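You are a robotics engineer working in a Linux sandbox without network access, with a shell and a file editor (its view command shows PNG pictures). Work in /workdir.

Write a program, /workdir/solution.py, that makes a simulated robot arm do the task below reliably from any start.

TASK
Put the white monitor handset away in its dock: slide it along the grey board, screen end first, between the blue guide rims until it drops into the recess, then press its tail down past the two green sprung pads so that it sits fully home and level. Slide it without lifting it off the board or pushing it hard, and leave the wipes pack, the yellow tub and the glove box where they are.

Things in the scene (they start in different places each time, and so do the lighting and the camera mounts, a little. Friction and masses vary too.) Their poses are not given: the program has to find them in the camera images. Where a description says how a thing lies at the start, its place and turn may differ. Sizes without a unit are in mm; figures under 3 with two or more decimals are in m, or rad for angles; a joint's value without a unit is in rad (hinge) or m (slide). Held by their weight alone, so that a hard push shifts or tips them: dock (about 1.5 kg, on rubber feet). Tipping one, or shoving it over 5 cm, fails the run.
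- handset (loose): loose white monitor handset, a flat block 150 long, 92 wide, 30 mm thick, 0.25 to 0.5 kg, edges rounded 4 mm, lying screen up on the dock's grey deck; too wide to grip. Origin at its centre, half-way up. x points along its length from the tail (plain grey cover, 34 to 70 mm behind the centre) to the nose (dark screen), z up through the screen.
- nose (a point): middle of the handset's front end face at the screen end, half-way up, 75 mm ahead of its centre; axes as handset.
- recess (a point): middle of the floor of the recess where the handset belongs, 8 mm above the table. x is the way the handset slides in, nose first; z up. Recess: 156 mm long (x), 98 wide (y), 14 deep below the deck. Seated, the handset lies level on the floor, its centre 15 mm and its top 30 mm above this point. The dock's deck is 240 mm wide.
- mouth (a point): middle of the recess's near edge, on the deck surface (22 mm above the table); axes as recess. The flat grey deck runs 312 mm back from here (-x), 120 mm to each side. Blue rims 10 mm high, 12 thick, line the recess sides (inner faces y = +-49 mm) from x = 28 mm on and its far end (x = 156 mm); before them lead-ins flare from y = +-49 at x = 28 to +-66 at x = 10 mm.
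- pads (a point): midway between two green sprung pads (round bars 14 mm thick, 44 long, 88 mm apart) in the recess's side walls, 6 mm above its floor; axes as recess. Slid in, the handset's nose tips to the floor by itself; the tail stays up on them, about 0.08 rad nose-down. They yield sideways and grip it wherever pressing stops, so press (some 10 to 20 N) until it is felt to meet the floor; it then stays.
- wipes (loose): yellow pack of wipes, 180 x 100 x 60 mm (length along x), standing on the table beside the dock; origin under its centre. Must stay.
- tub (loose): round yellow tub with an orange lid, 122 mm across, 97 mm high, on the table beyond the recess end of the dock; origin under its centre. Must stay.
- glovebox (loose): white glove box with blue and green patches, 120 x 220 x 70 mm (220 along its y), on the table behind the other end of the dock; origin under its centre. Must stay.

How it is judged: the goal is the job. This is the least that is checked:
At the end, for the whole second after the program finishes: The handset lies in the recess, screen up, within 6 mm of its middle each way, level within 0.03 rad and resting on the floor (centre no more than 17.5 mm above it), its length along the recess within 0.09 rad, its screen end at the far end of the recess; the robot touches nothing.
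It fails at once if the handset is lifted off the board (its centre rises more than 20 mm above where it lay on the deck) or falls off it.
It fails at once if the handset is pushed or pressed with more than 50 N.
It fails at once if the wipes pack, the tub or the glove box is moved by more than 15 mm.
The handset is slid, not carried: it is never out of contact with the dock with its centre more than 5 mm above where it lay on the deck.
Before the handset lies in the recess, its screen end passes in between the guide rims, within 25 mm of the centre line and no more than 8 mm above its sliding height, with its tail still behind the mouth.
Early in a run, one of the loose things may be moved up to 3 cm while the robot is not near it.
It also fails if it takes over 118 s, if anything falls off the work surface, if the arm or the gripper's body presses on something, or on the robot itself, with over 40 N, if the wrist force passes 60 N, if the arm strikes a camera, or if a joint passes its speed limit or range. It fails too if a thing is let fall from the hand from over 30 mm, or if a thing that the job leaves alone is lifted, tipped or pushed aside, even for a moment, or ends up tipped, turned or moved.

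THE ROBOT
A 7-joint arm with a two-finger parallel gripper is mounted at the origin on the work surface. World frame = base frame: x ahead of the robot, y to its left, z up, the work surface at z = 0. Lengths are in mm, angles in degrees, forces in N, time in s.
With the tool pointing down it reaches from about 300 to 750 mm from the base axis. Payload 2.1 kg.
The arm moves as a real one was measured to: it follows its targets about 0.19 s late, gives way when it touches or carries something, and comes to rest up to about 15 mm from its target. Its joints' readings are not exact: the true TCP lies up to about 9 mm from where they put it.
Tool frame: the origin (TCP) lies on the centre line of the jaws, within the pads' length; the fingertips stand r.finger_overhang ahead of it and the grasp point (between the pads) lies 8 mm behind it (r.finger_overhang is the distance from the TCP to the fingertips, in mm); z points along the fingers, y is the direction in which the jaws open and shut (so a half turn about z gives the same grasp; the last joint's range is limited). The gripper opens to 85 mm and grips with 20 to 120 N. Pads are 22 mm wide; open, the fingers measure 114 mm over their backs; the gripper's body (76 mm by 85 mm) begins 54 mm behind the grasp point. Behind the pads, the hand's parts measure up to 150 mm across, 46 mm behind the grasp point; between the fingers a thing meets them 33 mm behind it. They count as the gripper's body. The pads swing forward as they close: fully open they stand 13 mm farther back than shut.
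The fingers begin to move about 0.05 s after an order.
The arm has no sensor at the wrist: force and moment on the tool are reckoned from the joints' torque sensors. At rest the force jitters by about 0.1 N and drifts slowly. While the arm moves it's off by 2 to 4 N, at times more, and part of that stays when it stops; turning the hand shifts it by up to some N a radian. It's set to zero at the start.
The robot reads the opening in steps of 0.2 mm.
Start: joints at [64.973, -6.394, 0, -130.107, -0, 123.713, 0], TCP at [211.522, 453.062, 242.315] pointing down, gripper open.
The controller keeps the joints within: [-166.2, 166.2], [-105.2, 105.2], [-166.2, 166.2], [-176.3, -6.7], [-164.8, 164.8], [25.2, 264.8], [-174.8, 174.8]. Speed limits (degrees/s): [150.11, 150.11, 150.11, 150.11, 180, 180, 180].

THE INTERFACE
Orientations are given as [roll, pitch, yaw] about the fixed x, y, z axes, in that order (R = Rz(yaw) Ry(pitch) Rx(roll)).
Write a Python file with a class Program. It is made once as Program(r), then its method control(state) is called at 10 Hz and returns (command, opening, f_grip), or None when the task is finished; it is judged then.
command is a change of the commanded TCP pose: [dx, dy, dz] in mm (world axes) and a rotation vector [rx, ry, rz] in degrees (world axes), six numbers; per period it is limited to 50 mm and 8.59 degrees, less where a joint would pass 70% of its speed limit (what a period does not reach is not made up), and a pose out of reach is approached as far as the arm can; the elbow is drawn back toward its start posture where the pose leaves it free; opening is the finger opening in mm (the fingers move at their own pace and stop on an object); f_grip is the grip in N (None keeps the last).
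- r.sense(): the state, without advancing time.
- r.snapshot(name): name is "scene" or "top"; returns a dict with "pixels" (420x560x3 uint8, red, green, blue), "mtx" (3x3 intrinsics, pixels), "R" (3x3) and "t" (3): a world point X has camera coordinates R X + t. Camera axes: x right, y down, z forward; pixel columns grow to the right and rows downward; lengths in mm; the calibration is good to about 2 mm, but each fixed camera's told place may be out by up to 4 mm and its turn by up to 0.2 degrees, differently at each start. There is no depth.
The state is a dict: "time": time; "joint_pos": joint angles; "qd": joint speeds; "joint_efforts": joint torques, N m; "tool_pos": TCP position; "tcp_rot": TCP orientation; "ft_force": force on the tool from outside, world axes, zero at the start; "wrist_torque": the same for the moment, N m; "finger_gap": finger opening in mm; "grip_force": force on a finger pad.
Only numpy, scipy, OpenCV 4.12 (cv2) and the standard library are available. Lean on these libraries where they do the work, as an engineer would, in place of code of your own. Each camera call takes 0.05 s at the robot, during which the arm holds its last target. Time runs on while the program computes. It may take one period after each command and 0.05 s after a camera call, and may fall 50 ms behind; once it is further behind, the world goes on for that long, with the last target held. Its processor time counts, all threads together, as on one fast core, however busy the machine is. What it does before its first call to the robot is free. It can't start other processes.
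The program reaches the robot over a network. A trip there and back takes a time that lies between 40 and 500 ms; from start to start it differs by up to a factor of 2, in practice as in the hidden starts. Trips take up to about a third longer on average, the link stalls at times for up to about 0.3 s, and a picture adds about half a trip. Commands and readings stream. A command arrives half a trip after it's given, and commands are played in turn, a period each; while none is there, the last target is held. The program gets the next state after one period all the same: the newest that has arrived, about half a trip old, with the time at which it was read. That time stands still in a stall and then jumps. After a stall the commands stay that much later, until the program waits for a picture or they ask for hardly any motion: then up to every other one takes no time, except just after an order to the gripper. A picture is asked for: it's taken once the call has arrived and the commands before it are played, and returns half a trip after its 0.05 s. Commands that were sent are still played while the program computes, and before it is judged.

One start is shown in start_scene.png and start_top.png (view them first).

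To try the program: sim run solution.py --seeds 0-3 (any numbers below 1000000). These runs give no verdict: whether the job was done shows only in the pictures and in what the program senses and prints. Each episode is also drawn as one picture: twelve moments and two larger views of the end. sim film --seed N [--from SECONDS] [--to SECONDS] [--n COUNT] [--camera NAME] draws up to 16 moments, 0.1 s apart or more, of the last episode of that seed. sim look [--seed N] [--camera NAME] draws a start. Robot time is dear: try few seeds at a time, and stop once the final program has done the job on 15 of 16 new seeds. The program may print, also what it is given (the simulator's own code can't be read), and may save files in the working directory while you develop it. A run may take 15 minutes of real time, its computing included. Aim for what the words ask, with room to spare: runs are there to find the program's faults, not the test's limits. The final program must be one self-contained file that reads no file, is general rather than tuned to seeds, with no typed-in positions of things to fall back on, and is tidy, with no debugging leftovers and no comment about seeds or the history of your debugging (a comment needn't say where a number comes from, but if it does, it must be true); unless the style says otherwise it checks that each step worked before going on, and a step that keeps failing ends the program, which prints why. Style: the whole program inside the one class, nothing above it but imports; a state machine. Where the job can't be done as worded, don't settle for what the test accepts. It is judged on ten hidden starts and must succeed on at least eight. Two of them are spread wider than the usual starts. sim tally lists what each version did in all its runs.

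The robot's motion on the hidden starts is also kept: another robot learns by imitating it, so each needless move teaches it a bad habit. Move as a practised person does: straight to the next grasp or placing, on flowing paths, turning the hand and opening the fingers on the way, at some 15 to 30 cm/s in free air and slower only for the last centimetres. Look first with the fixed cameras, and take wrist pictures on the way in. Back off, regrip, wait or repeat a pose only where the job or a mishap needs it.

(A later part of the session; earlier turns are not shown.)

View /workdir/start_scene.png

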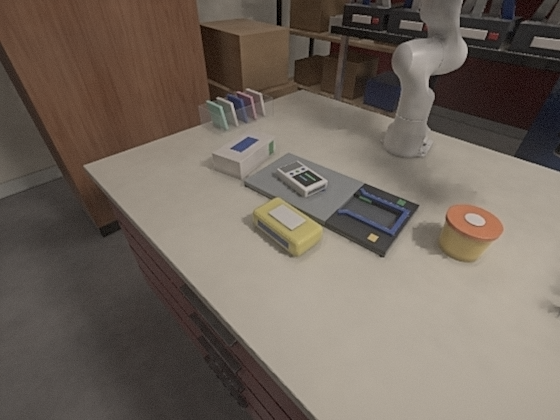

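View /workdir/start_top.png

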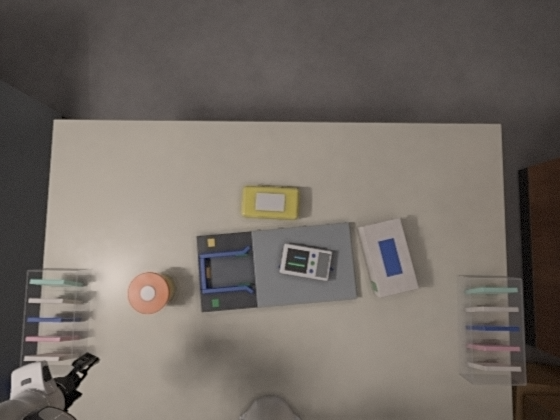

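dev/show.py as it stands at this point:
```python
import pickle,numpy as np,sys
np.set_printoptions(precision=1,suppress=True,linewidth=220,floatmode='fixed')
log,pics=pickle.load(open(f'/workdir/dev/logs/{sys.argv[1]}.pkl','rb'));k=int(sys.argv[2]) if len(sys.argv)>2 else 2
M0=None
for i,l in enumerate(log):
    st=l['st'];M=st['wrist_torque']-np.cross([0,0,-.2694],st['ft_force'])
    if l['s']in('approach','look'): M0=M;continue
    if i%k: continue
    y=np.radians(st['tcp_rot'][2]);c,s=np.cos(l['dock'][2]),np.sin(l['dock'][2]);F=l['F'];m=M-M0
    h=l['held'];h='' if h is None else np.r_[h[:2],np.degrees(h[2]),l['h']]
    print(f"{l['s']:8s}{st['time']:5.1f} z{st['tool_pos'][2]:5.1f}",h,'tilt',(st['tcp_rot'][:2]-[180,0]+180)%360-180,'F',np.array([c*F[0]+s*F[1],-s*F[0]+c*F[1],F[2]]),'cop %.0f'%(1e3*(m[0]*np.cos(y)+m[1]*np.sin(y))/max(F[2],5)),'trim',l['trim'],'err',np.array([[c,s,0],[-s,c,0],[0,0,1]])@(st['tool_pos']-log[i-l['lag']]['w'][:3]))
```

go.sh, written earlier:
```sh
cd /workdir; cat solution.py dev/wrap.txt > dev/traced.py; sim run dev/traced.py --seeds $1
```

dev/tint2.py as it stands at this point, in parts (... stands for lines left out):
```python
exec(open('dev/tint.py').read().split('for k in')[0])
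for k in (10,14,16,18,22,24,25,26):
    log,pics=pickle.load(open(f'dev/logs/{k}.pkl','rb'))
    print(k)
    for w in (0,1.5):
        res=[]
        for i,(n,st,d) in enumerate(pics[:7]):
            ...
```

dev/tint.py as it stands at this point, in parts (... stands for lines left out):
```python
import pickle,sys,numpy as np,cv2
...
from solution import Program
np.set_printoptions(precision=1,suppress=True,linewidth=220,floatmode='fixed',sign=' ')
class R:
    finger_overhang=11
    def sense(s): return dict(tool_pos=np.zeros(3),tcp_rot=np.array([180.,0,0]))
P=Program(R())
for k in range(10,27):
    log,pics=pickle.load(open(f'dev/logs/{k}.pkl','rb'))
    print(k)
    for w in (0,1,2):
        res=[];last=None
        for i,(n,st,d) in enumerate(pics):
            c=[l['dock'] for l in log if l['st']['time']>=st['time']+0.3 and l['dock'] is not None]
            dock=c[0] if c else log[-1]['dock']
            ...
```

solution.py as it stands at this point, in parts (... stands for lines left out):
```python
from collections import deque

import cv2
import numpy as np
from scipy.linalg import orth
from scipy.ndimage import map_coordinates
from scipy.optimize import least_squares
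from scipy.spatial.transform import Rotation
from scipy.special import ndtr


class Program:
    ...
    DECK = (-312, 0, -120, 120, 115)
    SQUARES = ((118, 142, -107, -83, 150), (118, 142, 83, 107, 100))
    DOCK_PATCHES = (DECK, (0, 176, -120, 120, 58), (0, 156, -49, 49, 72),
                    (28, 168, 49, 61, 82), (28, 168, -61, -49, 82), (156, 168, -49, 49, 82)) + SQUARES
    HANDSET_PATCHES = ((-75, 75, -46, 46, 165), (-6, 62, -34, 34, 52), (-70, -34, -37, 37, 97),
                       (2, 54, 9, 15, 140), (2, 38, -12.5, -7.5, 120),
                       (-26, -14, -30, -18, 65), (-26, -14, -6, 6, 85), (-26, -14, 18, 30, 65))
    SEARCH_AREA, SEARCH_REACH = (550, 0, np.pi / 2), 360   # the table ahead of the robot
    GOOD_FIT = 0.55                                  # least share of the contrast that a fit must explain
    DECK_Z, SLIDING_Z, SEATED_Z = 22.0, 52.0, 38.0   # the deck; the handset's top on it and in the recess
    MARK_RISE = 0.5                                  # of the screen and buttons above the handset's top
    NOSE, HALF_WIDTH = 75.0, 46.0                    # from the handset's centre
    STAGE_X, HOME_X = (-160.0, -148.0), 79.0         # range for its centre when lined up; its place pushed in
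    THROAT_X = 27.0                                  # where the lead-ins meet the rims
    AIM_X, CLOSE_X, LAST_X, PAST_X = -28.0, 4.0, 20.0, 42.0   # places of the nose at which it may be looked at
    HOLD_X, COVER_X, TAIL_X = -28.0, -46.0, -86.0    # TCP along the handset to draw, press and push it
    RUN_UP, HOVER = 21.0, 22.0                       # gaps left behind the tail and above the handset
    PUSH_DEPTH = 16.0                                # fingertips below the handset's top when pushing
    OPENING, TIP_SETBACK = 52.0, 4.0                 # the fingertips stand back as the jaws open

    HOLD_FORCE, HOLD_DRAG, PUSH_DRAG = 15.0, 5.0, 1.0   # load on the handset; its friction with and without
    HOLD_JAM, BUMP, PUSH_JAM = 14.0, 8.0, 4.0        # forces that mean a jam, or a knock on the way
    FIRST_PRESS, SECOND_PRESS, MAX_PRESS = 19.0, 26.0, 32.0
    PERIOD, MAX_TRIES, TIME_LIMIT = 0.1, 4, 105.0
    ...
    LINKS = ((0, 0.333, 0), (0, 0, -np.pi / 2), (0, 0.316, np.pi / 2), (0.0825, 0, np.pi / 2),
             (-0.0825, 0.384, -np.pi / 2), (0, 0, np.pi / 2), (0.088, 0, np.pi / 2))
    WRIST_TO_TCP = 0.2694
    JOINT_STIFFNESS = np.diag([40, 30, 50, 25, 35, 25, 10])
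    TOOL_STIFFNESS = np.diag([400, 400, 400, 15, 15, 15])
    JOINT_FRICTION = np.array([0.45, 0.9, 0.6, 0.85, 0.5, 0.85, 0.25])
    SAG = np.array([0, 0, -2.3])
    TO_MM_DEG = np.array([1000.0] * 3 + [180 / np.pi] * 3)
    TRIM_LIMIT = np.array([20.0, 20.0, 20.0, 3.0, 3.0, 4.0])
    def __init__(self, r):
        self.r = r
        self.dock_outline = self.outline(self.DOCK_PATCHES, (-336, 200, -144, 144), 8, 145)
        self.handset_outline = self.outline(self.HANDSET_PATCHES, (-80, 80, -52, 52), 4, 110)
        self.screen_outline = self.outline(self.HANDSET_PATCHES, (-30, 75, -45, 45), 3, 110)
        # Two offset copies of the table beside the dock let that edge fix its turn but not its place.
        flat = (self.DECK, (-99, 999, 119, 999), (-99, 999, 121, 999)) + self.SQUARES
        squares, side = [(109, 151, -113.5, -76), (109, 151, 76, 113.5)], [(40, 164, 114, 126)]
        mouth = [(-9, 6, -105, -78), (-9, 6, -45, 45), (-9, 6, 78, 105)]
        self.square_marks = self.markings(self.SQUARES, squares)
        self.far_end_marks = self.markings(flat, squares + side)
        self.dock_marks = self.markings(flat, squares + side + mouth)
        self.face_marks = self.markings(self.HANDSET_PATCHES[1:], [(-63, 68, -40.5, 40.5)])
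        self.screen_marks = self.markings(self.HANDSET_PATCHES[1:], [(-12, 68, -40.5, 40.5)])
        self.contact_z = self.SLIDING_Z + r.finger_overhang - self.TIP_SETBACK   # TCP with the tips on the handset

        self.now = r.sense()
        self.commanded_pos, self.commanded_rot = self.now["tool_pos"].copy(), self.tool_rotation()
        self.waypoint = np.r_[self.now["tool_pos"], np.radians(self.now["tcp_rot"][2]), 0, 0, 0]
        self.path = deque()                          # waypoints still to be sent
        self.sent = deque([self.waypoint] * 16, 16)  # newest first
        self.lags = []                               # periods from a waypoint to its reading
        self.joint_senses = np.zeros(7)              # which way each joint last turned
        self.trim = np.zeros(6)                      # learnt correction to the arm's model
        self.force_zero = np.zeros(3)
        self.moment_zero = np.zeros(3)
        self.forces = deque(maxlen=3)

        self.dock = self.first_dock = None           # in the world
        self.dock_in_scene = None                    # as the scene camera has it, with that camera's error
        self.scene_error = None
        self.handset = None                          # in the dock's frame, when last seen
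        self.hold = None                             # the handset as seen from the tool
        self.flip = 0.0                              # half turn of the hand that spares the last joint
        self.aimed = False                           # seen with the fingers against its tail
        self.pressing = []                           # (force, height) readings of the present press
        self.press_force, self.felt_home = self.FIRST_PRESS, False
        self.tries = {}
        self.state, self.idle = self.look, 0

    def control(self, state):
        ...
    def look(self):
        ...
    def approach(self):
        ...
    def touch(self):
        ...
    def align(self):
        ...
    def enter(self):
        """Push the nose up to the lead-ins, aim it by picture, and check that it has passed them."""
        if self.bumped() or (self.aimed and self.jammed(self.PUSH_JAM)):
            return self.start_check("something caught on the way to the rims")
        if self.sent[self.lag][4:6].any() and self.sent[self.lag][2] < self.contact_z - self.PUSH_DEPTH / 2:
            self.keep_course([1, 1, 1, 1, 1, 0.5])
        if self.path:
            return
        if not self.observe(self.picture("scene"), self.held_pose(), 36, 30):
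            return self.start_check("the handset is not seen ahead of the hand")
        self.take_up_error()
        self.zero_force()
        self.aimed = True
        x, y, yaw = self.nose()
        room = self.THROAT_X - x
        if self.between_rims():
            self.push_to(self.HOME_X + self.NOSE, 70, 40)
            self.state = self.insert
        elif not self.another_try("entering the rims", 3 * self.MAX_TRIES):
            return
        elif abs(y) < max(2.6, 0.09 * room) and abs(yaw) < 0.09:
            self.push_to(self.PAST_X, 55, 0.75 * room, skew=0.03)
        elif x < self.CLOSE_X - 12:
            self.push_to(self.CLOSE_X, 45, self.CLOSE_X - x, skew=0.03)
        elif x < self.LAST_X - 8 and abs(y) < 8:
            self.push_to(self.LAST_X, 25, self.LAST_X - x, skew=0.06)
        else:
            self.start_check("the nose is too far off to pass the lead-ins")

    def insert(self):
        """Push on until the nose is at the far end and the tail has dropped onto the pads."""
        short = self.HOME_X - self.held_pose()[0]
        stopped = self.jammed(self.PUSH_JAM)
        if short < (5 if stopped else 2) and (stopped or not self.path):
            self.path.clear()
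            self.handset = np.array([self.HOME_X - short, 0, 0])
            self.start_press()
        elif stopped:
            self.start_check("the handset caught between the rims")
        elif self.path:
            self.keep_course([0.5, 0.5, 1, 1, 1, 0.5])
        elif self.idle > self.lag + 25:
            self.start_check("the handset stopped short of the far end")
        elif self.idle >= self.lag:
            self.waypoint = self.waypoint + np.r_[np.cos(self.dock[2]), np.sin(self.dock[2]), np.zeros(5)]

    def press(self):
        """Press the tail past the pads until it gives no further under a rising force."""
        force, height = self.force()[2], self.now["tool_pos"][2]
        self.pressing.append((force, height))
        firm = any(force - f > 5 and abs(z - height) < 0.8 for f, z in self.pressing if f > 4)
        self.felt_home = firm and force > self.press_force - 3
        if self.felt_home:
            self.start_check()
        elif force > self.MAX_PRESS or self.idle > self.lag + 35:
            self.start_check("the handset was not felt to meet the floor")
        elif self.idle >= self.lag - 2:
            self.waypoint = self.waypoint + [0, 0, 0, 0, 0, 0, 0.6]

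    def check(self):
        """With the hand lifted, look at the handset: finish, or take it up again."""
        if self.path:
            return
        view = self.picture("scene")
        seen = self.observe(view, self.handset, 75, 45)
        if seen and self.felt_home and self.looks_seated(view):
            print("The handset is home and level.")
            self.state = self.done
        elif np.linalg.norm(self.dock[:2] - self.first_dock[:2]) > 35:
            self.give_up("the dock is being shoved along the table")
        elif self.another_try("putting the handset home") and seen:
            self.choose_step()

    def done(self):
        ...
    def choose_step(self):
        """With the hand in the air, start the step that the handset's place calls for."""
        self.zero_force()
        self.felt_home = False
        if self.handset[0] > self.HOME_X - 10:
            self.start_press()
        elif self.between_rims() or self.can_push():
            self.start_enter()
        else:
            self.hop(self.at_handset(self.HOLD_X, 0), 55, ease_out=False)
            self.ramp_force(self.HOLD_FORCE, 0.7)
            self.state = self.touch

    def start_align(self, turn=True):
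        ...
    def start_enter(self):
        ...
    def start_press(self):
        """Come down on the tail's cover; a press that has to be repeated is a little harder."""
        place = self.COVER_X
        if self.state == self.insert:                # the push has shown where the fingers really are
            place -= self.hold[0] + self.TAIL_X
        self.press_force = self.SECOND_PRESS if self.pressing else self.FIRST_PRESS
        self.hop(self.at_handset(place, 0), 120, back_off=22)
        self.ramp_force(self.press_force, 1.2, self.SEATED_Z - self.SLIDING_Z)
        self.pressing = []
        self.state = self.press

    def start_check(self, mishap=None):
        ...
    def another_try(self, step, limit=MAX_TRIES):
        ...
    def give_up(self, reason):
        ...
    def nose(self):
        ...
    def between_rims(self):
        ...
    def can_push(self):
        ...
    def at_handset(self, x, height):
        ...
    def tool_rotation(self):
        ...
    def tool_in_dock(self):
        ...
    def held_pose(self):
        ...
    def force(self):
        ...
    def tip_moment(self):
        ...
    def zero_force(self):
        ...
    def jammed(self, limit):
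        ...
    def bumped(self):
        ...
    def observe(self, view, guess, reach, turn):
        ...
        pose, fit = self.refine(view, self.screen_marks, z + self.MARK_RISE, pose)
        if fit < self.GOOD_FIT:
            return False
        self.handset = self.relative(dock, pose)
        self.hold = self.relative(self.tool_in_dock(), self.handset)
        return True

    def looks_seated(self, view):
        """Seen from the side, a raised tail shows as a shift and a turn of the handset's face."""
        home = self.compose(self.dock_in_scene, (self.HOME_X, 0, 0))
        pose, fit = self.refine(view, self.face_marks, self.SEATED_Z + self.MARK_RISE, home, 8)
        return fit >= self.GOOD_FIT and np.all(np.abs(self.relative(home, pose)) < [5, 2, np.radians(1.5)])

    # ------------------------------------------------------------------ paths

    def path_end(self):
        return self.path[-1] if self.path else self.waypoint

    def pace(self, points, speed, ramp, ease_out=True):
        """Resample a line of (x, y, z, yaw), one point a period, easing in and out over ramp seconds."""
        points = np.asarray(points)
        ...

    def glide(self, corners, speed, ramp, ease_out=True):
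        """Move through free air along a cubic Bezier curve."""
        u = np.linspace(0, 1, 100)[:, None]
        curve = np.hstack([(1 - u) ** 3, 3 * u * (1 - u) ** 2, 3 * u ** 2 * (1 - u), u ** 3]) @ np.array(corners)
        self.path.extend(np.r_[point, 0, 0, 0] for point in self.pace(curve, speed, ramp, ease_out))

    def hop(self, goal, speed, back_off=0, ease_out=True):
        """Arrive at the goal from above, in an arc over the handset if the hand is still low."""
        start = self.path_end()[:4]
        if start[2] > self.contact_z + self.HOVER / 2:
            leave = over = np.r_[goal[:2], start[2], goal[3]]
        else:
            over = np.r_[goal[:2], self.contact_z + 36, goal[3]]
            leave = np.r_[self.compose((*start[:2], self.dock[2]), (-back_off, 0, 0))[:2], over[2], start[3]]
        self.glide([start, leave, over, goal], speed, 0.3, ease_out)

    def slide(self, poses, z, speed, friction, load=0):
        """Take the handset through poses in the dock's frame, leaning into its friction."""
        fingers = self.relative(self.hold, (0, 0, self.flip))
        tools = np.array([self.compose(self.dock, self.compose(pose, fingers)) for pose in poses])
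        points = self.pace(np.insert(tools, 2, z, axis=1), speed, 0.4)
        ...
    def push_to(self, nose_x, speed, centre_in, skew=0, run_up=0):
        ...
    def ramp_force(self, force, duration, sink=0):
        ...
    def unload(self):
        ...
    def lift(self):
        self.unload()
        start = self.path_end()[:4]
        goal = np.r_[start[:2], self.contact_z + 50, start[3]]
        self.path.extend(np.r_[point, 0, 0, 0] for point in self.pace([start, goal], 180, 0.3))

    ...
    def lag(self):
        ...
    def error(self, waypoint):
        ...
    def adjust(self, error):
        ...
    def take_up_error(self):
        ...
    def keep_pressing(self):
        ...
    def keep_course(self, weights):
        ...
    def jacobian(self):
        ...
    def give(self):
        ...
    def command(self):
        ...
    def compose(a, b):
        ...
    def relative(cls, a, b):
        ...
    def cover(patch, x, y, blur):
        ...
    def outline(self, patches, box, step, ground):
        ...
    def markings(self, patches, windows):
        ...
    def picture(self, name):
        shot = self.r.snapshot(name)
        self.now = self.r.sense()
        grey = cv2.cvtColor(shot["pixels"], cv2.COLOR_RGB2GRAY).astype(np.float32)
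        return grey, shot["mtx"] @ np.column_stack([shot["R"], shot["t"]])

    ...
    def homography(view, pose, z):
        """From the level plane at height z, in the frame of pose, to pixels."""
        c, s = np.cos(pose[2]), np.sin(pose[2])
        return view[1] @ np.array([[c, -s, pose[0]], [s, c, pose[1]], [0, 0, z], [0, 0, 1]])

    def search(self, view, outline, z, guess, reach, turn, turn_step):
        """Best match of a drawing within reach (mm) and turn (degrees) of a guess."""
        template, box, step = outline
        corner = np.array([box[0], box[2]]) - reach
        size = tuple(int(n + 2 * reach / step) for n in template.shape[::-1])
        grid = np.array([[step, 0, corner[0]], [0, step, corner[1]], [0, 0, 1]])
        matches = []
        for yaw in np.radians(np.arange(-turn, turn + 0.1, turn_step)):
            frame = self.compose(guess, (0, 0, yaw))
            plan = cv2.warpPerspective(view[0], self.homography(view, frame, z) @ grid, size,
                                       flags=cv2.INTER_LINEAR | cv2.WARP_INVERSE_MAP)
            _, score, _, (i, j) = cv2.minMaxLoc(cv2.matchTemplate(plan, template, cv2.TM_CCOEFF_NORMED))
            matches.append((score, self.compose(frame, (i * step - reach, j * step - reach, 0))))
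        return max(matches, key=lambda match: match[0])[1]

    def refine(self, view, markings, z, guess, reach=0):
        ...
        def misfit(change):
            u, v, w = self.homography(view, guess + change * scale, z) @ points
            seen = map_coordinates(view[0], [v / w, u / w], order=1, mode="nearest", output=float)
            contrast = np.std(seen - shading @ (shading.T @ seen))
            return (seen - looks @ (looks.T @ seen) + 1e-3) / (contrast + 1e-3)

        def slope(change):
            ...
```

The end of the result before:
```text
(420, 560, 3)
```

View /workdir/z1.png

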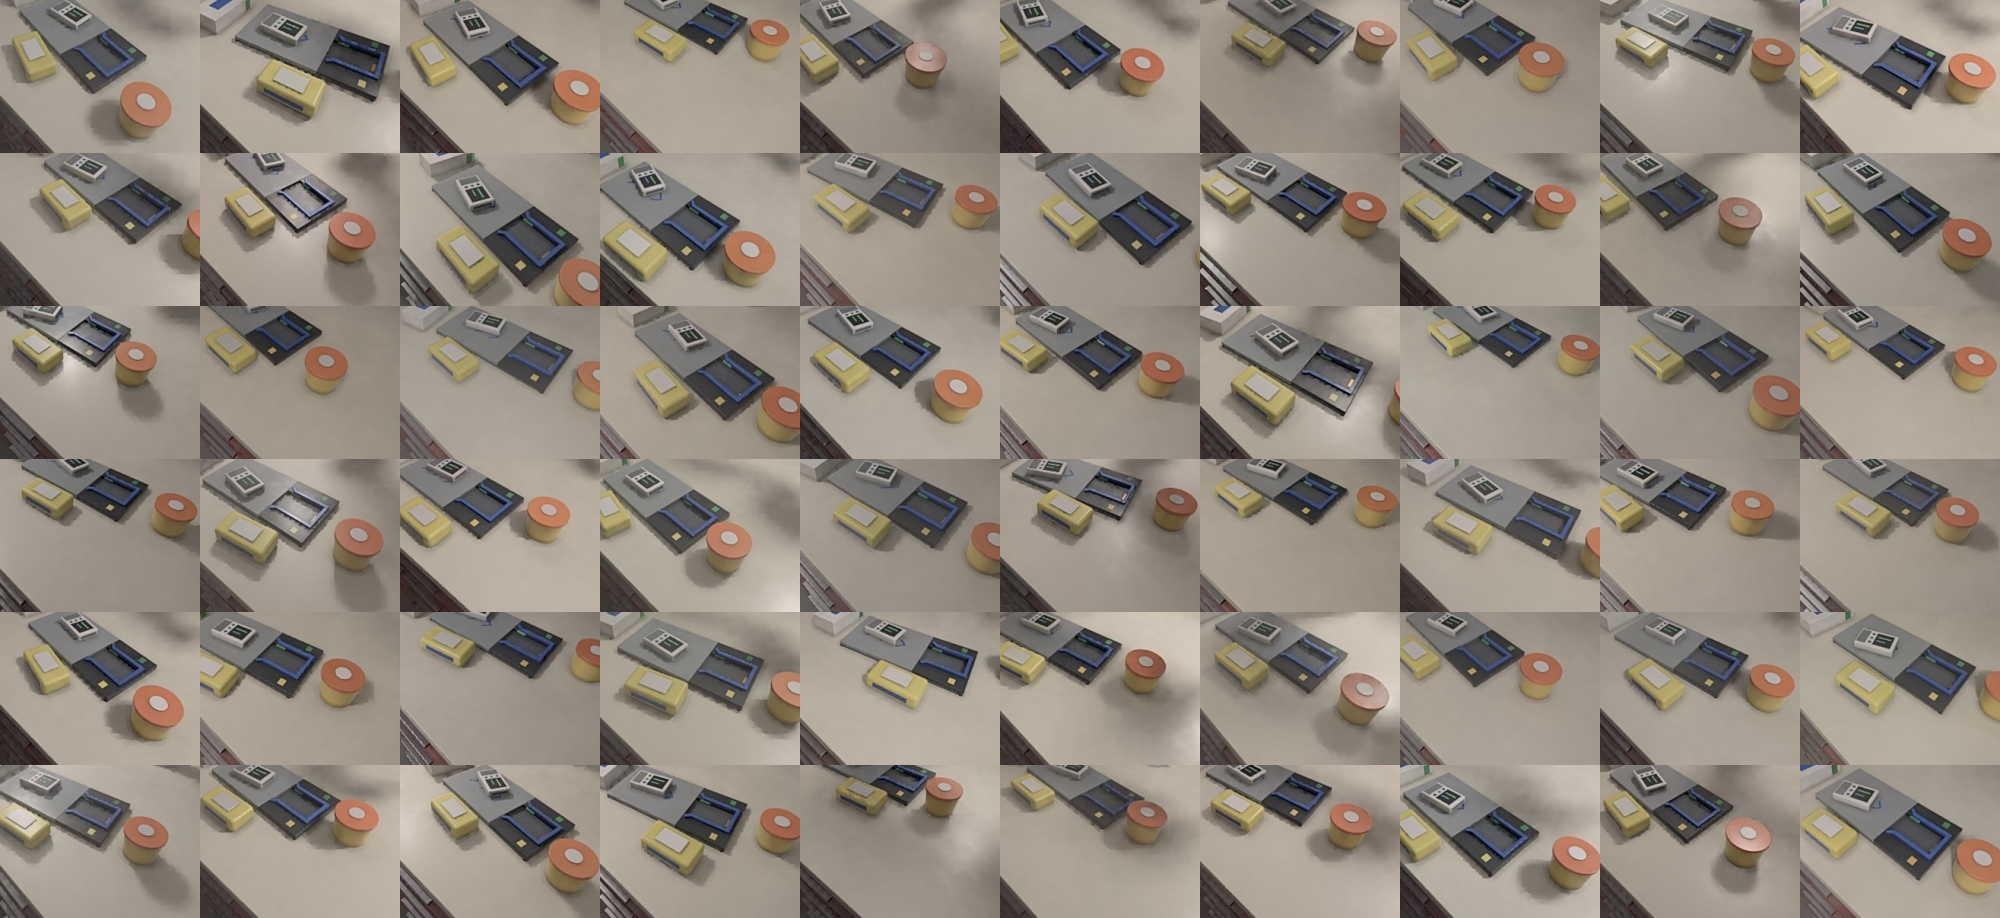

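```bash
cd /workdir; cp solution.py dev/prev.py; python3 - <<'E'
s=open('solution.py').read()
def rep(a,b):
    global s
    assert s.count(a)==1,a
    s=s.replace(a,b)
rep("from scipy.linalg import orth","from scipy.interpolate import BPoly\nfrom scipy.linalg import orth")
rep('''        grey = cv2.cvtColor(shot["pixels"], cv2.COLOR_RGB2GRAY).astype(np.float32)
        return grey, shot["mtx"] @ np.column_stack([shot["R"], shot["t"]])
''','''        pixels = shot["pixels"].astype(np.float32)
        grey = cv2.cvtColor(pixels, cv2.COLOR_RGB2GRAY)
        tinted = grey + 1.5 * (pixels[..., 1] - pixels[..., 2])   # green and yellow marks show in it despite glare
        return {"grey": grey, "tinted": tinted, "projection": shot["mtx"] @ np.column_stack([shot["R"], shot["t"]])}
''')
rep("return view[1] @",'return view["projection"] @')
rep("cv2.warpPerspective(view[0],",'cv2.warpPerspective(view["grey"],')
rep("map_coordinates(view[0],",'map_coordinates(view["tinted"],')
rep('''        u = np.linspace(0, 1, 100)[:, None]
        curve = np.hstack([(1 - u) ** 3, 3 * u * (1 - u) ** 2, 3 * u ** 2 * (1 - u), u ** 3]) @ np.array(corners)
''','''        curve = BPoly(np.array(corners)[:, None], [0, 1])(np.linspace(0, 1, 100))
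''')
rep("along a cubic Bezier curve","along a Bezier curve")
rep('''    def hop(self, goal, speed, back_off=0, ease_out=True):
        """Arrive at the goal from above, in an arc over the handset if the hand is still low."""
        start = self.path_end()[:4]
        if start[2] > self.contact_z + self.HOVER / 2:
            leave = over = np.r_[goal[:2], start[2], goal[3]]
        else:
            over = np.r_[goal[:2], self.contact_z + 36, goal[3]]
            leave = np.r_[self.compose((*start[:2], self.dock[2]), (-back_off, 0, 0))[:2], over[2], start[3]]
        self.glide([start, leave, over, goal], speed, 0.3, ease_out)
''','''    def way_up(self, z):
        """Corners up to height z. Fingers at the tail draw back first, or their friction would lift it."""
        corners = [self.path_end()[:4]]
        if self.state in (self.enter, self.insert):
            lean = self.relative(self.dock, corners[0])[0] - self.tool_in_dock()[0]
            corners.append(corners[0] - (self.BACK_OFF + 1.5 * max(lean, 0)) * self.forward()[:4])
        return corners + [np.r_[corners[-1][:2], z, corners[-1][3]]]

    def hop(self, goal, speed, ease_out=True):
        """Arrive at the goal from above, in an arc over the handset if the hand is still low."""
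        start = self.path_end()[:4]
        if start[2] > self.contact_z + self.HOVER / 2:
            corners = [start, np.r_[goal[:2], start[2], goal[3]]]
        else:
            corners = self.way_up(self.contact_z + 36)
        self.glide(corners + [np.r_[goal[:2], corners[-1][2], goal[3]], goal], speed, 0.3, ease_out)
''')
rep('''        start = self.path_end()[:4]
        goal = np.r_[start[:2], self.contact_z + 50, start[3]]
        self.path.extend(np.r_[point, 0, 0, 0] for point in self.pace([start, goal], 180, 0.3))
''','''        self.glide(self.way_up(self.contact_z + 50), 180, 0.3)
''')
rep("120, back_off=22)","140)")
rep('''    def path_end(self):''','''    def forward(self):
        """Change of a waypoint for 1 mm along the dock."""
        return np.r_[np.cos(self.dock[2]), np.sin(self.dock[2]), np.zeros(5)]

    def path_end(self):''')
rep('''        if short < (5 if stopped else 2) and (stopped or not self.path):
''','''        if (short < 2 and not self.path) or (short < 6 and (stopped or self.idle >= self.lag)):
''')
rep("self.waypoint + np.r_[np.cos(self.dock[2]), np.sin(self.dock[2]), np.zeros(5)]","self.waypoint + self.forward()")
rep("self.idle > self.lag + 25","self.idle > self.lag + 15")
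rep("self.push_to(self.HOME_X + self.NOSE, 70, 40)","self.push_to(self.HOME_X + self.NOSE + 1, 70, 40)")
rep('''    PUSH_DEPTH = 16.0 ''','''    BACK_OFF = 14.0                                  # drawn back from the tail before rising
    PUSH_DEPTH = 16.0 ''')
rep("if self.handset[0] > self.HOME_X - 10:","if self.handset[0] > self.HOME_X - 7:")
rep('''        self.felt_home = firm and force > self.press_force - 3
        if self.felt_home:
            self.start_check()
''','''        if firm and force > self.press_force - 3:
            self.firm_z = height - self.contact_z + self.SLIDING_Z
            self.start_check()
''')
rep("        self.press_force, self.felt_home = self.FIRST_PRESS, False\n",
"        self.press_force = self.FIRST_PRESS\n        self.firm_z = None                           # the fingertips' height where the press was felt to end\n")
rep("seen and self.felt_home and self.looks_seated(view)","seen and self.firm_z is not None and self.is_seated(view)")
rep("        self.felt_home = False\n","        self.firm_z = None\n")
rep('''    def looks_seated(self, view):
        """Seen from the side, a raised tail shows as a shift and a turn of the handset's face."""
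''','''    def is_seated(self, view):
        """In place by picture, and level by the depth of the press or by the look of its face."""
''')
rep('''        return fit >= self.GOOD_FIT and np.all(np.abs(self.relative(home, pose)) < [5, 2, np.radians(1.5)])
''','''        offset = np.abs(self.relative(home, pose))
        in_place = fit >= self.GOOD_FIT and np.all(offset < [5, 4, np.radians(3)])
        looks_level = np.all(offset[1:] < [2, np.radians(1.5)])   # from the side, a raised tail shifts and turns it
        return in_place and (abs(self.firm_z - self.SEATED_Z) < 2 or looks_level)
''')
open('solution.py','w').write(s)
E
awk 'length>120' solution.py; sh dev/go.sh 200; sh dev/go.sh 8;  sh dev/go.sh 31
```

```text
seed 200: ran (16.82 s, 0.2 s of it while the program computed)
  peaks (forces smoothed over 0.04 s; joint_speed as a share of its limit): {'wrist_N': 21.18, 'joint_speed': 0.28}
  printed:
      t=0.3 look handset [-158.4    4.1] -5.1 0.97 | dock [634.6 153.4] 82.8 0.95 0.94 nose [-83.7  -2.5] 
      t=3.9 approach handset [-156.5    7.5] -6.2 0.93 | dock [637.9 153.2] 83.5 0.88 0.82 nose [-82.   -0.6] 
      t=6.3 enter handset [-95.5  -3.3] -2.6 0.93 | dock [638.  153.1] 83.5 0.87 0.82 nose [-20.6  -6.7] expected [-98.2   0.1] -1.4
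      t=7.7 enter handset [-71.3   0.3] -1.6 0.93 | dock [638. 153.] 83.5 0.87 0.82 nose [ 3.6 -1.9] expected [-72.5   2.2] -1.8
      t=9.2 enter handset [-34.    3.9] -1.3 0.9 | dock [638.  152.9] 83.5 0.87 0.82 nose [41.   2.3] expected [-32.7   2.9] -1.5
      pressed z=-14.2 F=[-4.2  0.1 19.9] lag=5
      t=15.3 check handset [82.7 -1.6] -0.4 0.73 | dock [638.1 153.2] 83.4 0.87 0.86 nose [157.7  -2.1] expected [119.3  -0.8] -0.7
      t=15.3 check handset [82.  -0.2] -0.4 0.76 | dock [638.1 153.2] 83.4 0.87 0.86 nose [157.   -0.6] expected [82.7 -1.6] -0.4
    The handset is home and level.
      log /workdir/dev/logs/27.pkl
seed 200 drawn, picture: /workdir/pics/film_40_200.png
1 run
seed 8: ran (19.52 s, 0.12 s of it while the program computed)
  peaks (forces smoothed over 0.04 s; joint_speed as a share of its limit): {'wrist_N': 20.13, 'joint_speed': 0.36}
  printed:
      t=0.3 look handset [-140.2   -6.7] -5.4 0.98 | dock [494.9  28.3] 96.7 0.96 0.95 nose [-65.5 -13.8] 
      t=4.0 approach handset [-139.    -6.4] -5.5 0.8 | dock [498.3  30. ] 96.8 0.89 0.9 nose [-64.3 -13.5] 
      t=6.5 align handset [-147.9   -2. ] -1.2 0.74 | dock [498.3  30. ] 96.8 0.89 0.9 nose [-72.9  -3.6] expected [-149.9    1.3] -1.1
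      t=9.8 enter handset [-98.5   0.3] -0.4 0.85 | dock [498.4  30. ] 96.8 0.89 0.91 nose [-23.5  -0.2] expected [-102.1   -0.7] -0.4
      t=12.0 enter handset [-34.4   2.1] -0.6 0.89 | dock [498.6  30.1] 96.8 0.89 0.91 nose [40.6  1.3] expected [-33.5   1.5] -0.4
      pressed z=-14.3 F=[-4.8  1.4 17.1] lag=6
      t=18.1 check handset [80.4 -3.1] -0.1 0.9 | dock [498.1  30. ] 96.6 0.89 0.9 nose [155.4  -3.2] expected [119.6   4.3] -0.2
      t=18.1 check handset [79.8 -0.9] 0.1 0.88 | dock [498.1  30. ] 96.6 0.89 0.9 nose [154.8  -0.8] expected [80.4 -3.1] -0.1
    The handset is home and level.
      log /workdir/dev/logs/28.pkl
seed 8 drawn, picture: /workdir/pics/film_41_8.png
1 run
seed 31: ran (22.17 s, 0.28 s of it while the program computed)
  peaks (forces smoothed over 0.04 s; joint_speed as a share of its limit): {'wrist_N': 20.41, 'joint_speed': 0.27}
  printed:
      t=0.2 look handset [-152.1  -30.7] -13.2 0.97 | dock [603.3  31.4] 89.7 0.96 0.95 nose [-79.1 -47.8] 
      t=3.9 approach handset [-151.2  -33.6] -12.9 0.91 | dock [592.4  27. ] 89.5 0.87 0.83 nose [-78.1 -50.3] 
      t=6.8 align handset [-157.1  -10.6] -11.9 0.85 | dock [592.7  27.8] 89.5 0.89 0.83 nose [-83.8 -26.1] expected [-151.4   -0.5] -1.7
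      t=8.1 align handset [-162.    22.5] -12.0 0.84 | dock [592.8  27.8] 89.6 0.89 0.83 nose [-88.6   6.9] expected [-161.    23.9] -11.5
      t=12.0 enter handset [-95.2  10.4] -3.4 0.92 | dock [593.   28.2] 89.6 0.91 0.84 nose [-20.3   5.9] expected [-101.2    2.8] -3.0
      t=13.4 enter handset [-71.8   3.1] -1.0 0.91 | dock [592.6  28.3] 89.4 0.91 0.84 nose [3.2 1.8] expected [-72.    2.5] -1.1
      t=14.8 enter handset [-34.1   0.3] -1.4 0.89 | dock [592.8  27.6] 89.6 0.89 0.83 nose [40.8 -1.5] expected [-33.4   0.8] -1.2
      pressed z=-14.2 F=[-5.3  0.6 16.1] lag=5
      t=20.7 check handset [80.6 -3. ] -0.7 0.6 | dock [594.4  28.4] 90.4 0.84 0.74 nose [155.6  -3.9] expected [123.2  12.3] -1.4
      t=20.7 check handset [80.1 -1.4] -0.5 0.6 | dock [594.4  28.4] 90.4 0.84 0.74 nose [155.1  -2. ] expected [80.6 -3. ] -0.7
    The handset is home and level.
      log /workdir/dev/logs/29.pkl
seed 31 drawn, picture: /workdir/pics/film_42_31.png
1 run
```

```bash
cd /workdir; for k in 27 29; do python3 dev/show.py $k 1 | grep -B6 -A32 -m1 '^press' | cut -c1-100; echo; done
cat > dev/wrong.py <<'E'
exec(open('dev/tint.py').read().split('for k in')[0])
for k in (14,16,22,25,27,28,29):
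    log,pics=pickle.load(open(f'dev/logs/{k}.pkl','rb'))
    R.snapshot=lambda s,n:pics[-1][2]
    v=P.picture('scene');p=log[-1]['dock']
    w=[P.refine(v,P.screen_marks,52,P.search(v,P.screen_outline,52,P.compose(p,o),30,40,5))[1] for o in((-230,0,0),(-160,90,0),(-120,-110,0),(-100,0,0))]
    w2=[P.refine(v,P.square_marks,22,P.compose(p,o),4)[1] for o in((-25,0,0),(25,0,0),(0,25,0),(0,-25,0),(-45,0,0),(15,15,0),(40,0,0))]
    print(k,np.array(w)*100,np.array(w2)*100)
E
python3 dev/wrong.py; python3 - <<'E'
import cv2,numpy as np
im=[cv2.imread(f'pics/{n}.png')[675:,600:] for n in('film_40_200','film_41_8','film_42_31')]
cv2.imwrite('z1.png',np.hstack(im))
E
```

View /workdir/z1.png

```text
insert   10.9 z 43.5 [ 42.7   0.2  -0.1 -15.5] tilt [ 0.0 -0.0] F [ 0.8  0.2 -1.1] cop -12 trim [-0.
insert   11.0 z 43.2 [ 48.2   0.2  -0.1 -15.8] tilt [ 0.0 -0.0] F [ 0.6 -0.4 -0.0] cop -19 trim [-0.
insert   11.1 z 42.7 [ 56.2   0.4  -0.1 -16.3] tilt [ 0.1 -0.0] F [0.8 0.1 0.1] cop -41 trim [-0.6 -
insert   11.2 z 42.5 [ 63.4   0.6  -0.0 -16.5] tilt [ 0.1 -0.0] F [ 0.6  0.1 -0.3] cop -26 trim [-0.
insert   11.3 z 42.4 [ 69.3   0.8  -0.0 -16.6] tilt [ 0.1 -0.0] F [ 0.3  0.8 -1.1] cop -34 trim [-0.
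insert   11.4 z 42.3 [ 75.8   1.0   0.0 -16.7] tilt [ 0.1 -0.0] F [0.5 0.7 0.3] cop -72 trim [-0.6 -
press    11.5 z 42.4 [ 79.3   0.9   0.0 -16.6] tilt [0.0 0.0] F [1.1 1.2 1.0] cop -101 trim [-0.6 -3
press    11.6 z 42.4 [ 79.9   0.9   0.0 -16.6] tilt [0.1 0.1] F [1.1 1.3 1.0] cop -97 trim [-0.6 -3.
press    11.7 z 42.4 [ 79.9   0.9   0.0 -16.6] tilt [0.1 0.1] F [1.0 1.3 0.6] cop -89 trim [-0.6 -3.
press    11.8 z 42.4 [ 79.9   0.9   0.0 -16.6] tilt [0.1 0.1] F [1.0 1.1 0.6] cop -81 trim [-0.6 -3.
press    11.9 z 42.4 [ 79.8   0.9   0.0 -16.6] tilt [0.1 0.1] F [1.4 1.2 0.6] cop -83 trim [-0.6 -3.
press    12.0 z 42.5 [ 78.9   0.3  -0.1 -16.5] tilt [0.1 0.1] F [ 2.0  0.8 -0.3] cop -60 trim [-0.6 
press    12.1 z 45.0 [ 76.9  -1.7  -0.3 -14.0] tilt [-0.1  0.0] F [ 1.8  0.6 -0.5] cop -64 trim [-0.
press    12.2 z 53.1 [75.5 -3.5 -0.4 -5.9] tilt [-0.2 -0.0] F [ 0.5  0.7 -1.9] cop -22 trim [-0.6 -3
press    12.3 z 65.4 [78.1 -3.8 -0.3  6.4] tilt [-0.2 -0.1] F [-0.2  1.7 -0.6] cop -83 trim [-0.6 -3
press    12.4 z 76.5 [85.9 -4.7 -0.4 17.5] tilt [-0.2 -0.1] F [0.5 0.6 0.8] cop -49 trim [-0.6 -3.1 
press    12.5 z 82.8 [100.5  -5.3  -0.6  23.8] tilt [-0.4 -0.3] F [ 1.5 -0.4  1.4] cop -2 trim [-0.6
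press    12.6 z 79.4 [112.4  -2.6  -0.6  20.4] tilt [-0.4 -0.3] F [2.8 0.0 1.7] cop -39 trim [-0.6 -
press    12.7 z 69.6 [118.7   0.7  -0.6  10.6] tilt [ 0.0 -0.0] F [2.6 0.3 0.3] cop -34 trim [-0.6 -
press    12.8 z 59.1 [120.1   1.3  -0.6   0.1] tilt [0.2 0.1] F [ 1.1 -0.4  0.1] cop -23 trim [-0.6 
press    12.9 z 53.8 [119.6   0.8  -0.7  -5.2] tilt [0.3 0.2] F [0.6 2.2 5.0] cop -143 trim [-0.6 -3
press    13.0 z 53.1 [119.5   0.5  -0.7  -5.9] tilt [0.3 0.2] F [0.1 2.7 4.3] cop -116 trim [-0.6 -3
press    13.1 z 52.9 [119.5   0.5  -0.7  -6.1] tilt [0.3 0.2] F [0.2 2.6 5.5] cop -111 trim [-0.6 -3
press    13.2 z 52.0 [119.4   0.7  -0.7  -7.0] tilt [0.4 0.2] F [1.0 1.7 6.0] cop -88 trim [-0.6 -3.
press    13.3 z 49.7 [119.2   0.8  -0.8  -9.3] tilt [0.4 0.3] F [0.5 0.7 3.7] cop -36 trim [-0.6 -3.
press    13.4 z 45.0 [118.8   1.1  -0.8 -14.0] tilt [0.5 0.3] F [-0.8  8.3 29.8] cop -46 trim [-0.6 
press    13.5 z 45.2 [118.9   0.6  -0.8 -13.8] tilt [0.4 0.3] F [ 0.3  3.1 12.7] cop -35 trim [-0.6 
press    13.6 z 45.1 [118.9   0.6  -0.8 -13.9] tilt [0.4 0.3] F [ 0.0  3.2 13.6] cop -34 trim [-0.6 
press    13.7 z 45.0 [118.9   0.6  -0.8 -14.0] tilt [0.4 0.3] F [-0.2  3.5 15.5] cop -32 trim [-0.6 
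press    13.8 z 44.9 [118.9   0.7  -0.8 -14.1] tilt [0.4 0.3] F [-0.2  3.8 17.3] cop -31 trim [-0.6 
check    13.9 z 44.8 [118.9   0.7  -0.8 -14.2] tilt [0.4 0.3] F [-0.4  4.2 19.9] cop -33 trim [0.0 0
check    14.0 z 44.7 [118.9   0.7  -0.8 -14.3] tilt [0.4 0.3] F [-0.8  4.6 22.0] cop -30 trim [0.0 0
check    14.1 z 44.7 [118.9   0.7  -0.8 -14.3] tilt [0.4 0.3] F [-0.9  4.6 21.8] cop -29 trim [0.0 0
check    14.2 z 44.7 [118.9   0.7  -0.8 -14.3] tilt [0.4 0.3] F [-0.8  4.6 21.8] cop -29 trim [0.0 0
check    14.3 z 45.0 [119.0   0.5  -0.8 -14.0] tilt [0.4 0.3] F [-1.1  4.8 16.3] cop -28 trim [0.0 0
check    14.4 z 45.3 [119.0   0.5  -0.8 -13.7] tilt [0.4 0.3] F [0.0 3.0 8.9] cop -35 trim [0.0 0.0 
check    14.5 z 45.5 [119.0   0.5  -0.8 -13.5] tilt [0.2 0.2] F [0.9 0.9 1.4] cop -54 trim [0.0 0.0 
check    14.6 z 45.6 [119.0   0.4  -0.8 -13.4] tilt [0.0 0.1] F [0.6 0.1 0.7] cop -56 trim [0.0 0.0 
check    14.7 z 46.9 [119.2  -0.1  -0.8 -12.1] tilt [-0.1  0.1] F [ 0.7 -0.1 -0.3] cop -23 trim [0.0

insert   16.5 z 41.6 [ 39.0  -0.4  -0.1 -17.6] tilt [-0.2 -0.1] F [-1.6 -1.2 -1.9] cop 12 trim [-2.7
insert   16.6 z 41.3 [ 45.8  -0.2  -0.1 -17.8] tilt [-0.2 -0.1] F [-1.3 -0.5 -1.2] cop -13 trim [-2.
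insert   16.7 z 41.1 [ 52.3  -0.0  -0.1 -18.0] tilt [-0.2 -0.1] F [-1.4  0.2 -1.7] cop -25 trim [-2.
insert   16.8 z 41.0 [ 59.8   0.2  -0.1 -18.2] tilt [-0.1 -0.2] F [-0.5  1.0 -1.9] cop -50 trim [-2.
insert   16.9 z 40.8 [ 67.9   0.7  -0.0 -18.4] tilt [-0.1 -0.2] F [-0.6  1.3 -2.0] cop -60 trim [-2.
insert   17.0 z 40.7 [ 74.1   0.9  -0.0 -18.4] tilt [-0.1 -0.2] F [-0.1  2.0 -1.4] cop -85 trim [-2.
press    17.1 z 40.7 [ 79.6   1.2   0.1 -18.4] tilt [-0.1 -0.2] F [-4.1  1.5 -1.9] cop -34 trim [-2.
press    17.2 z 40.7 [ 79.6   1.3   0.0 -18.5] tilt [-0.1 -0.0] F [-1.7  1.6 -1.9] cop -51 trim [-2.
press    17.3 z 40.7 [ 79.6   1.2   0.0 -18.5] tilt [-0.1 -0.0] F [-1.6  1.7 -1.8] cop -59 trim [-2.
press    17.4 z 40.7 [ 79.6   1.3   0.0 -18.5] tilt [-0.1 -0.0] F [-1.7  1.7 -1.7] cop -60 trim [-2.
press    17.5 z 40.7 [ 79.4   1.2   0.0 -18.5] tilt [-0.1 -0.0] F [-0.6  1.9 -2.1] cop -64 trim [-2.
press    17.6 z 41.9 [ 78.8   0.6  -0.0 -17.2] tilt [-0.2 -0.0] F [ 0.0  0.9 -3.1] cop -39 trim [-2.
press    17.7 z 47.2 [ 77.2   1.1  -0.2 -11.9] tilt [0.0 0.0] F [ 1.6  1.2 -1.8] cop -43 trim [-2.7 
press    17.8 z 57.9 [77.0  2.5 -0.1 -1.3] tilt [0.3 0.0] F [ 1.6  0.0 -2.1] cop 6 trim [-2.7  0.1 -
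press    17.9 z 71.2 [81.3  3.1  0.0 12.0] tilt [0.4 0.0] F [-0.5  1.1 -1.7] cop -45 trim [-2.7  0.1
press    18.0 z 81.4 [92.3  1.9 -0.1 22.2] tilt [-0.1 -0.0] F [0.2 0.3 0.1] cop -9 trim [-2.7  0.1 -
press    18.1 z 82.6 [107.2   4.2  -0.1  23.4] tilt [-0.1 -0.1] F [ 1.0 -0.9  0.9] cop 44 trim [-2.7
press    18.2 z 76.1 [119.2   9.6  -0.1  17.0] tilt [ 0.3 -0.1] F [ 2.8  1.4 -0.2] cop -48 trim [-2.
press    18.3 z 66.9 [124.9  13.2  -0.1   7.7] tilt [ 0.6 -0.1] F [ 2.5  2.1 -1.5] cop -83 trim [-2.
press    18.4 z 60.0 [125.4  14.4  -0.1   0.8] tilt [ 0.8 -0.1] F [ 0.4  0.5 -0.9] cop -12 trim [-2.
press    18.5 z 55.3 [124.6  14.8  -0.2  -3.9] tilt [ 0.9 -0.0] F [ 1.9  0.6 -1.3] cop -24 trim [-2.
press    18.6 z 53.1 [124.0  14.5  -0.2  -6.1] tilt [ 0.8 -0.0] F [1.6 1.4 1.7] cop -32 trim [-2.7  
press    18.7 z 52.2 [123.8  14.6  -0.3  -7.0] tilt [ 0.9 -0.0] F [1.4 1.0 2.6] cop -19 trim [-2.7  
press    18.8 z 50.8 [123.6  14.6  -0.3  -8.3] tilt [ 0.9 -0.0] F [1.7 1.6 3.0] cop -56 trim [-2.7  
press    18.9 z 47.6 [123.0  14.7  -0.3 -11.6] tilt [0.9 0.0] F [1.5 0.4 2.2] cop -41 trim [-2.7  0.
press    19.0 z 45.3 [122.7  14.4  -0.4 -13.9] tilt [0.9 0.0] F [0.8 4.2 7.3] cop -45 trim [-2.7  0.
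press    19.1 z 45.3 [122.7  14.4  -0.4 -13.9] tilt [0.9 0.0] F [0.5 4.4 9.6] cop -47 trim [-2.7  0.
press    19.2 z 45.2 [122.7  14.4  -0.4 -14.0] tilt [0.9 0.0] F [ 0.5  4.6 11.7] cop -44 trim [-2.7 
press    19.3 z 45.1 [122.6  14.5  -0.4 -14.1] tilt [0.9 0.0] F [ 0.4  4.9 13.9] cop -39 trim [-2.7 
check    19.4 z 45.0 [122.6  14.5  -0.4 -14.2] tilt [0.9 0.0] F [ 0.6  5.3 16.1] cop -39 trim [0.0 0
check    19.5 z 44.9 [122.6  14.5  -0.4 -14.3] tilt [0.9 0.0] F [ 0.6  6.2 18.3] cop -40 trim [0.0 0
check    19.6 z 44.9 [122.6  14.5  -0.4 -14.3] tilt [0.9 0.0] F [ 0.6  6.6 19.6] cop -37 trim [0.0 0
check    19.7 z 44.9 [122.6  14.4  -0.4 -14.3] tilt [0.9 0.0] F [ 0.1  8.1 19.4] cop -37 trim [0.0 0
check    19.8 z 45.1 [122.7  14.3  -0.4 -14.1] tilt [ 0.7 -0.0] F [ 0.2  6.7 12.9] cop -40 trim [0.0
check    19.9 z 45.3 [122.8  14.4  -0.4 -13.9] tilt [ 0.4 -0.1] F [-0.5  3.1  4.8] cop -51 trim [0.0
check    20.0 z 45.4 [122.9  14.5  -0.3 -13.8] tilt [ 0.1 -0.1] F [ 0.4  0.7 -0.6] cop -24 trim [0.0
check    20.1 z 45.7 [123.6  14.8  -0.3 -13.5] tilt [ 0.1 -0.1] F [ 0.6  0.3 -1.3] cop -5 trim [0.0 
check    20.2 z 48.2 [124.1  13.8  -0.2 -11.0] tilt [-0.2 -0.1] F [-0.0  0.9 -1.9] cop -31 trim [0.0
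check    20.3 z 56.0 [124.0  13.3  -0.2  -3.2] tilt [-0.2 -0.1] F [ 1.6  1.3 -2.4] cop -48 trim [0.0

14 [ 56.4  20.8  18.2  28.4] [  3.9  14.6   0.6   2.6   3.7  15.5   2.0]
16 [ 13.6  16.5  21.0  42.9] [  6.8   6.7  13.8  17.7  10.2  14.0  29.4]
22 [ 16.3  11.8   9.0   3.8] [  8.8  12.0   0.8  13.5   5.4  16.6  40.6]
25 [ 17.6  31.2   8.8  17.7] [  5.6   9.8   0.2  21.0  10.9  17.8  25.7]
27 [ 12.1  24.1  30.1  14.1] [  8.3  10.1   4.1   6.2  19.5   9.4   0.3]
28 [ 17.2  13.3  14.6   2.7] [ 12.8   7.0  14.2  18.7   5.2  21.0  47.0]
29 [ 16.6  22.4  32.0  18.4] [  5.8  24.0  12.0  20.5  12.2  19.8  19.9]
```

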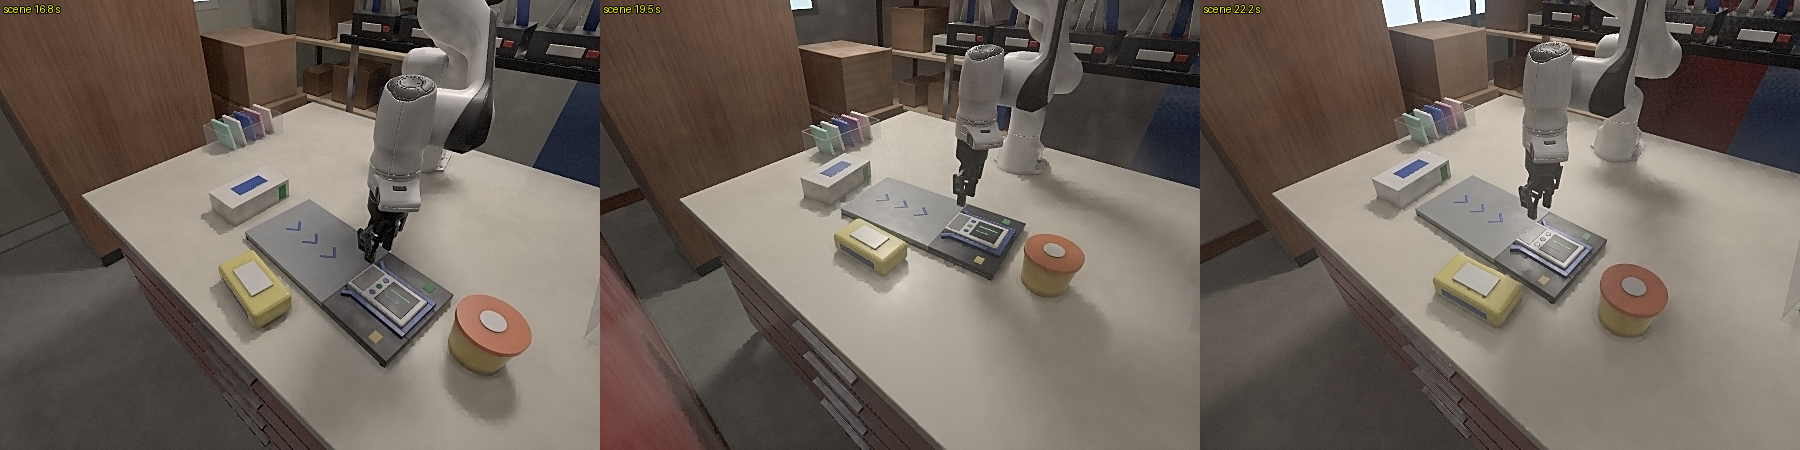

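```bash
cd /workdir; python3 - <<'E'
import pickle,numpy as np,sys
sys.path.insert(0,'.')
from solution import Program as P
np.set_printoptions(precision=1,suppress=True,linewidth=220,floatmode='fixed')
for k in range(16,30):
    log,_=pickle.load(open(f'dev/logs/{k}.pkl','rb'))
    for a,b in zip(log,log[1:]):
        if a['s']=='press' and b['s']!='press':
            d=a['dock'];print(k,'tool',P.relative(d,a['st']['tool_pos'])[:2],'wp',P.relative(d,a['w'])[:2],'trim',a['trim'],'dock',d*[1,1,57.3]);break
log,_=pickle.load(open('dev/logs/29.pkl','rb'))
for l in log:
    if 16.3<l['st']['time']<19.2:
        d=l['dock'];print('%.1f'%l['st']['time'],P.relative(d,l['st']['tool_pos'])[:2],P.relative(d,l['w'])[:2],'%.0f'%l['w'][2],P.relative(d,l['cmd'][0])[:2],l['st']['joint_pos'])
E
```

```text
16 tool [24.7  4.8] wp [25.0 -0.0] trim [-0.9 -3.2  0.4 -0.3  0.2 -0.0] dock [624.8  57.2  90.4]
17 tool [27.9  5.6] wp [24.9  0.0] trim [-1.6 -1.0  0.5 -0.2  0.3  0.0] dock [551.8 -56.6  85.6]
18 tool [34.6  3.9] wp [33.5 -0.0] trim [-0.4 -0.9 -1.1 -0.2  0.4  0.0] dock [540.5   3.0  79.8]
19 tool [26.1  5.2] wp [23.9 -0.0] trim [-2.1 -2.4  1.0 -0.3  0.2  0.0] dock [606.0  -6.8  98.3]
20 tool [31.1  5.0] wp [29.8 -0.0] trim [-0.9 -1.2  0.1 -0.2  0.2  0.1] dock [459.9 -28.2  92.3]
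21 tool [26.0  4.8] wp [24.3 -0.0] trim [-1.3 -1.6 -0.1 -0.2  0.3  0.0] dock [622.8  55.8  90.2]
22 tool [30.4  4.4] wp [30.2 -0.0] trim [-0.6 -2.2  0.2 -0.2  0.2  0.0] dock [466.8 -24.4  92.0]
23 tool [33.4 11.0] wp [34.2  4.8] trim [-1.7 -1.9 -0.1 -0.2  0.3  0.0] dock [611.6 -47.6  81.2]
24 tool [27.2  5.6] wp [25.2  0.0] trim [-2.0 -1.8  0.3 -0.3  0.2  0.0] dock [659.5  77.4  96.4]
25 tool [23.5  5.1] wp [26.2 -0.0] trim [-1.4 -5.5 -3.1 -0.7 -0.1 -0.1] dock [681.9  81.4  84.7]
26 tool [14.4  4.4] wp [30.9 -0.0] trim [-1.1 -2.2 -2.7 -0.5 -0.1 -0.0] dock [634.5 154.9  82.5]
27 tool [30.2  5.1] wp [30.6 -0.0] trim [-0.6 -3.1 -2.4 -0.5 -0.1 -0.1] dock [635.8 153.1  83.1]
28 tool [31.5  5.0] wp [30.4  0.0] trim [-0.2 -2.1  1.0 -0.2  0.1  0.0] dock [496.3  29.0  96.8]
29 tool [31.5  6.5] wp [28.4  0.0] trim [-2.7  0.1 -1.0 -0.2  0.8  0.0] dock [599.9  30.5  89.7]
16.4 [-59.2  -9.2] [-27.6  -8.6] 43 [-23.3  -4.1] [  -3.8   28.9    1.1 -114.5   -0.7  143.7  -92.3]
16.5 [-52.2  -8.8] [-20.7  -8.6] 43 [-16.4  -4.1] [  -3.2   28.9    1.1 -114.6   -0.7  143.7  -91.6]
16.6 [-45.3  -8.6] [-15.0  -8.6] 43 [-10.8  -4.1] [  -2.6   28.9    1.1 -114.6   -0.7  143.7  -91.0]
16.7 [-38.8  -8.4] [-11.9  -8.6] 43 [-7.7 -4.1] [  -2.0   28.9    1.2 -114.7   -0.7  143.7  -90.4]
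16.8 [-31.3  -8.2] [-11.1  -8.6] 43 [-7.0 -4.1] [  -1.4   28.9    1.3 -114.7   -0.7  143.7  -89.7]
16.9 [-23.2  -7.9] [-11.1  -8.6] 43 [-7.0 -4.0] [  -0.7   28.9    1.3 -114.7   -0.8  143.7  -89.0]
17.0 [-17.0  -7.7] [-11.1  -8.6] 43 [-7.0 -4.0] [  -0.1   28.9    1.4 -114.7   -0.8  143.7  -88.4]
17.1 [-11.5  -7.5] [-12.1  -8.6] 43 [-11.0  -4.0] [   0.4   28.9    1.4 -114.7   -0.8  143.7  -87.9]
17.2 [-11.5  -7.4] [-17.0  -8.5] 48 [-17.2  -3.1] [   0.5   28.9    1.3 -114.7   -1.0  143.7  -87.7]
17.3 [-11.5  -7.4] [-17.8  -7.9] 61 [-18.4  -1.6] [   0.5   28.9    1.3 -114.7   -1.0  143.7  -87.7]
17.4 [-11.5  -7.4] [-11.7  -6.6] 73 [-11.1   0.4] [   0.5   28.9    1.3 -114.7   -1.0  143.7  -87.7]
17.5 [-11.7  -7.4] [-0.5 -4.6] 81 [0.8 2.3] [   0.5   28.9    1.3 -114.7   -1.0  143.7  -87.7]
17.6 [-12.3  -7.9] [13.1 -2.4] 81 [15.0  3.7] [   0.4   28.7    1.3 -114.7   -1.0  143.7  -87.7]
17.7 [-14.0  -7.2] [24.2 -0.7] 74 [26.2  3.7] [   0.3   28.1    1.3 -114.7   -1.0  142.8  -87.7]
17.8 [-14.1  -5.9] [28.1 -0.0] 63 [30.1  2.6] [   0.2   26.9    1.4 -114.7   -1.0  141.3  -87.7]
17.9 [-9.9 -5.5] [28.4 -0.0] 59 [30.4  1.7] [   0.5   25.4    1.5 -114.7   -1.0  139.8  -87.5]
18.0 [ 1.1 -6.5] [28.4  0.0] 59 [30.4  1.7] [   1.4   24.3    1.7 -114.8   -1.0  139.2  -86.3]
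18.1 [16.0 -4.2] [28.4  0.0] 58 [30.4  2.4] [   2.6   24.0    1.8 -115.1   -1.0  139.2  -84.9]
18.2 [28.0  1.2] [28.4  0.0] 57 [30.3  3.1] [   3.8   24.3    1.8 -115.7   -1.0  139.7  -83.8]
18.3 [33.8  4.8] [28.4  0.0] 56 [30.2  3.8] [   4.3   25.0    1.8 -116.1   -1.0  140.6  -83.2]
18.4 [34.2  6.0] [28.4  0.0] 54 [30.1  4.5] [   4.4   25.7    1.8 -116.2   -1.0  141.1  -83.1]
18.5 [33.5  6.5] [28.4  0.0] 53 [30.0  5.1] [   4.4   26.2    1.7 -116.2   -1.0  141.5  -83.1]
18.6 [32.9  6.3] [28.4  0.0] 52 [29.9  5.7] [   4.4   26.5    1.7 -116.2   -1.0  141.8  -83.1]
18.7 [32.7  6.4] [28.4  0.0] 51 [29.8  6.2] [   4.4   26.6    1.7 -116.2   -1.0  141.9  -83.1]
18.8 [32.4  6.5] [28.4  0.0] 50 [29.7  6.7] [   4.4   26.7    1.6 -116.2   -1.0  142.0  -83.1]
18.9 [31.8  6.6] [28.4  0.0] 49 [29.6  7.3] [   4.4   27.1    1.6 -116.2   -1.0  142.4  -83.1]
19.0 [31.5  6.3] [28.4  0.0] 47 [29.5  7.8] [   4.4   27.4    1.6 -116.2   -1.0  142.7  -83.1]
19.1 [31.5  6.4] [28.4  0.0] 46 [29.5  8.2] [   4.4   27.4    1.6 -116.2   -1.0  142.7  -83.1]
19.2 [31.5  6.4] [28.4  0.0] 45 [29.4  8.7] [   4.4   27.4    1.6 -116.2   -1.0  142.7  -83.1]
```

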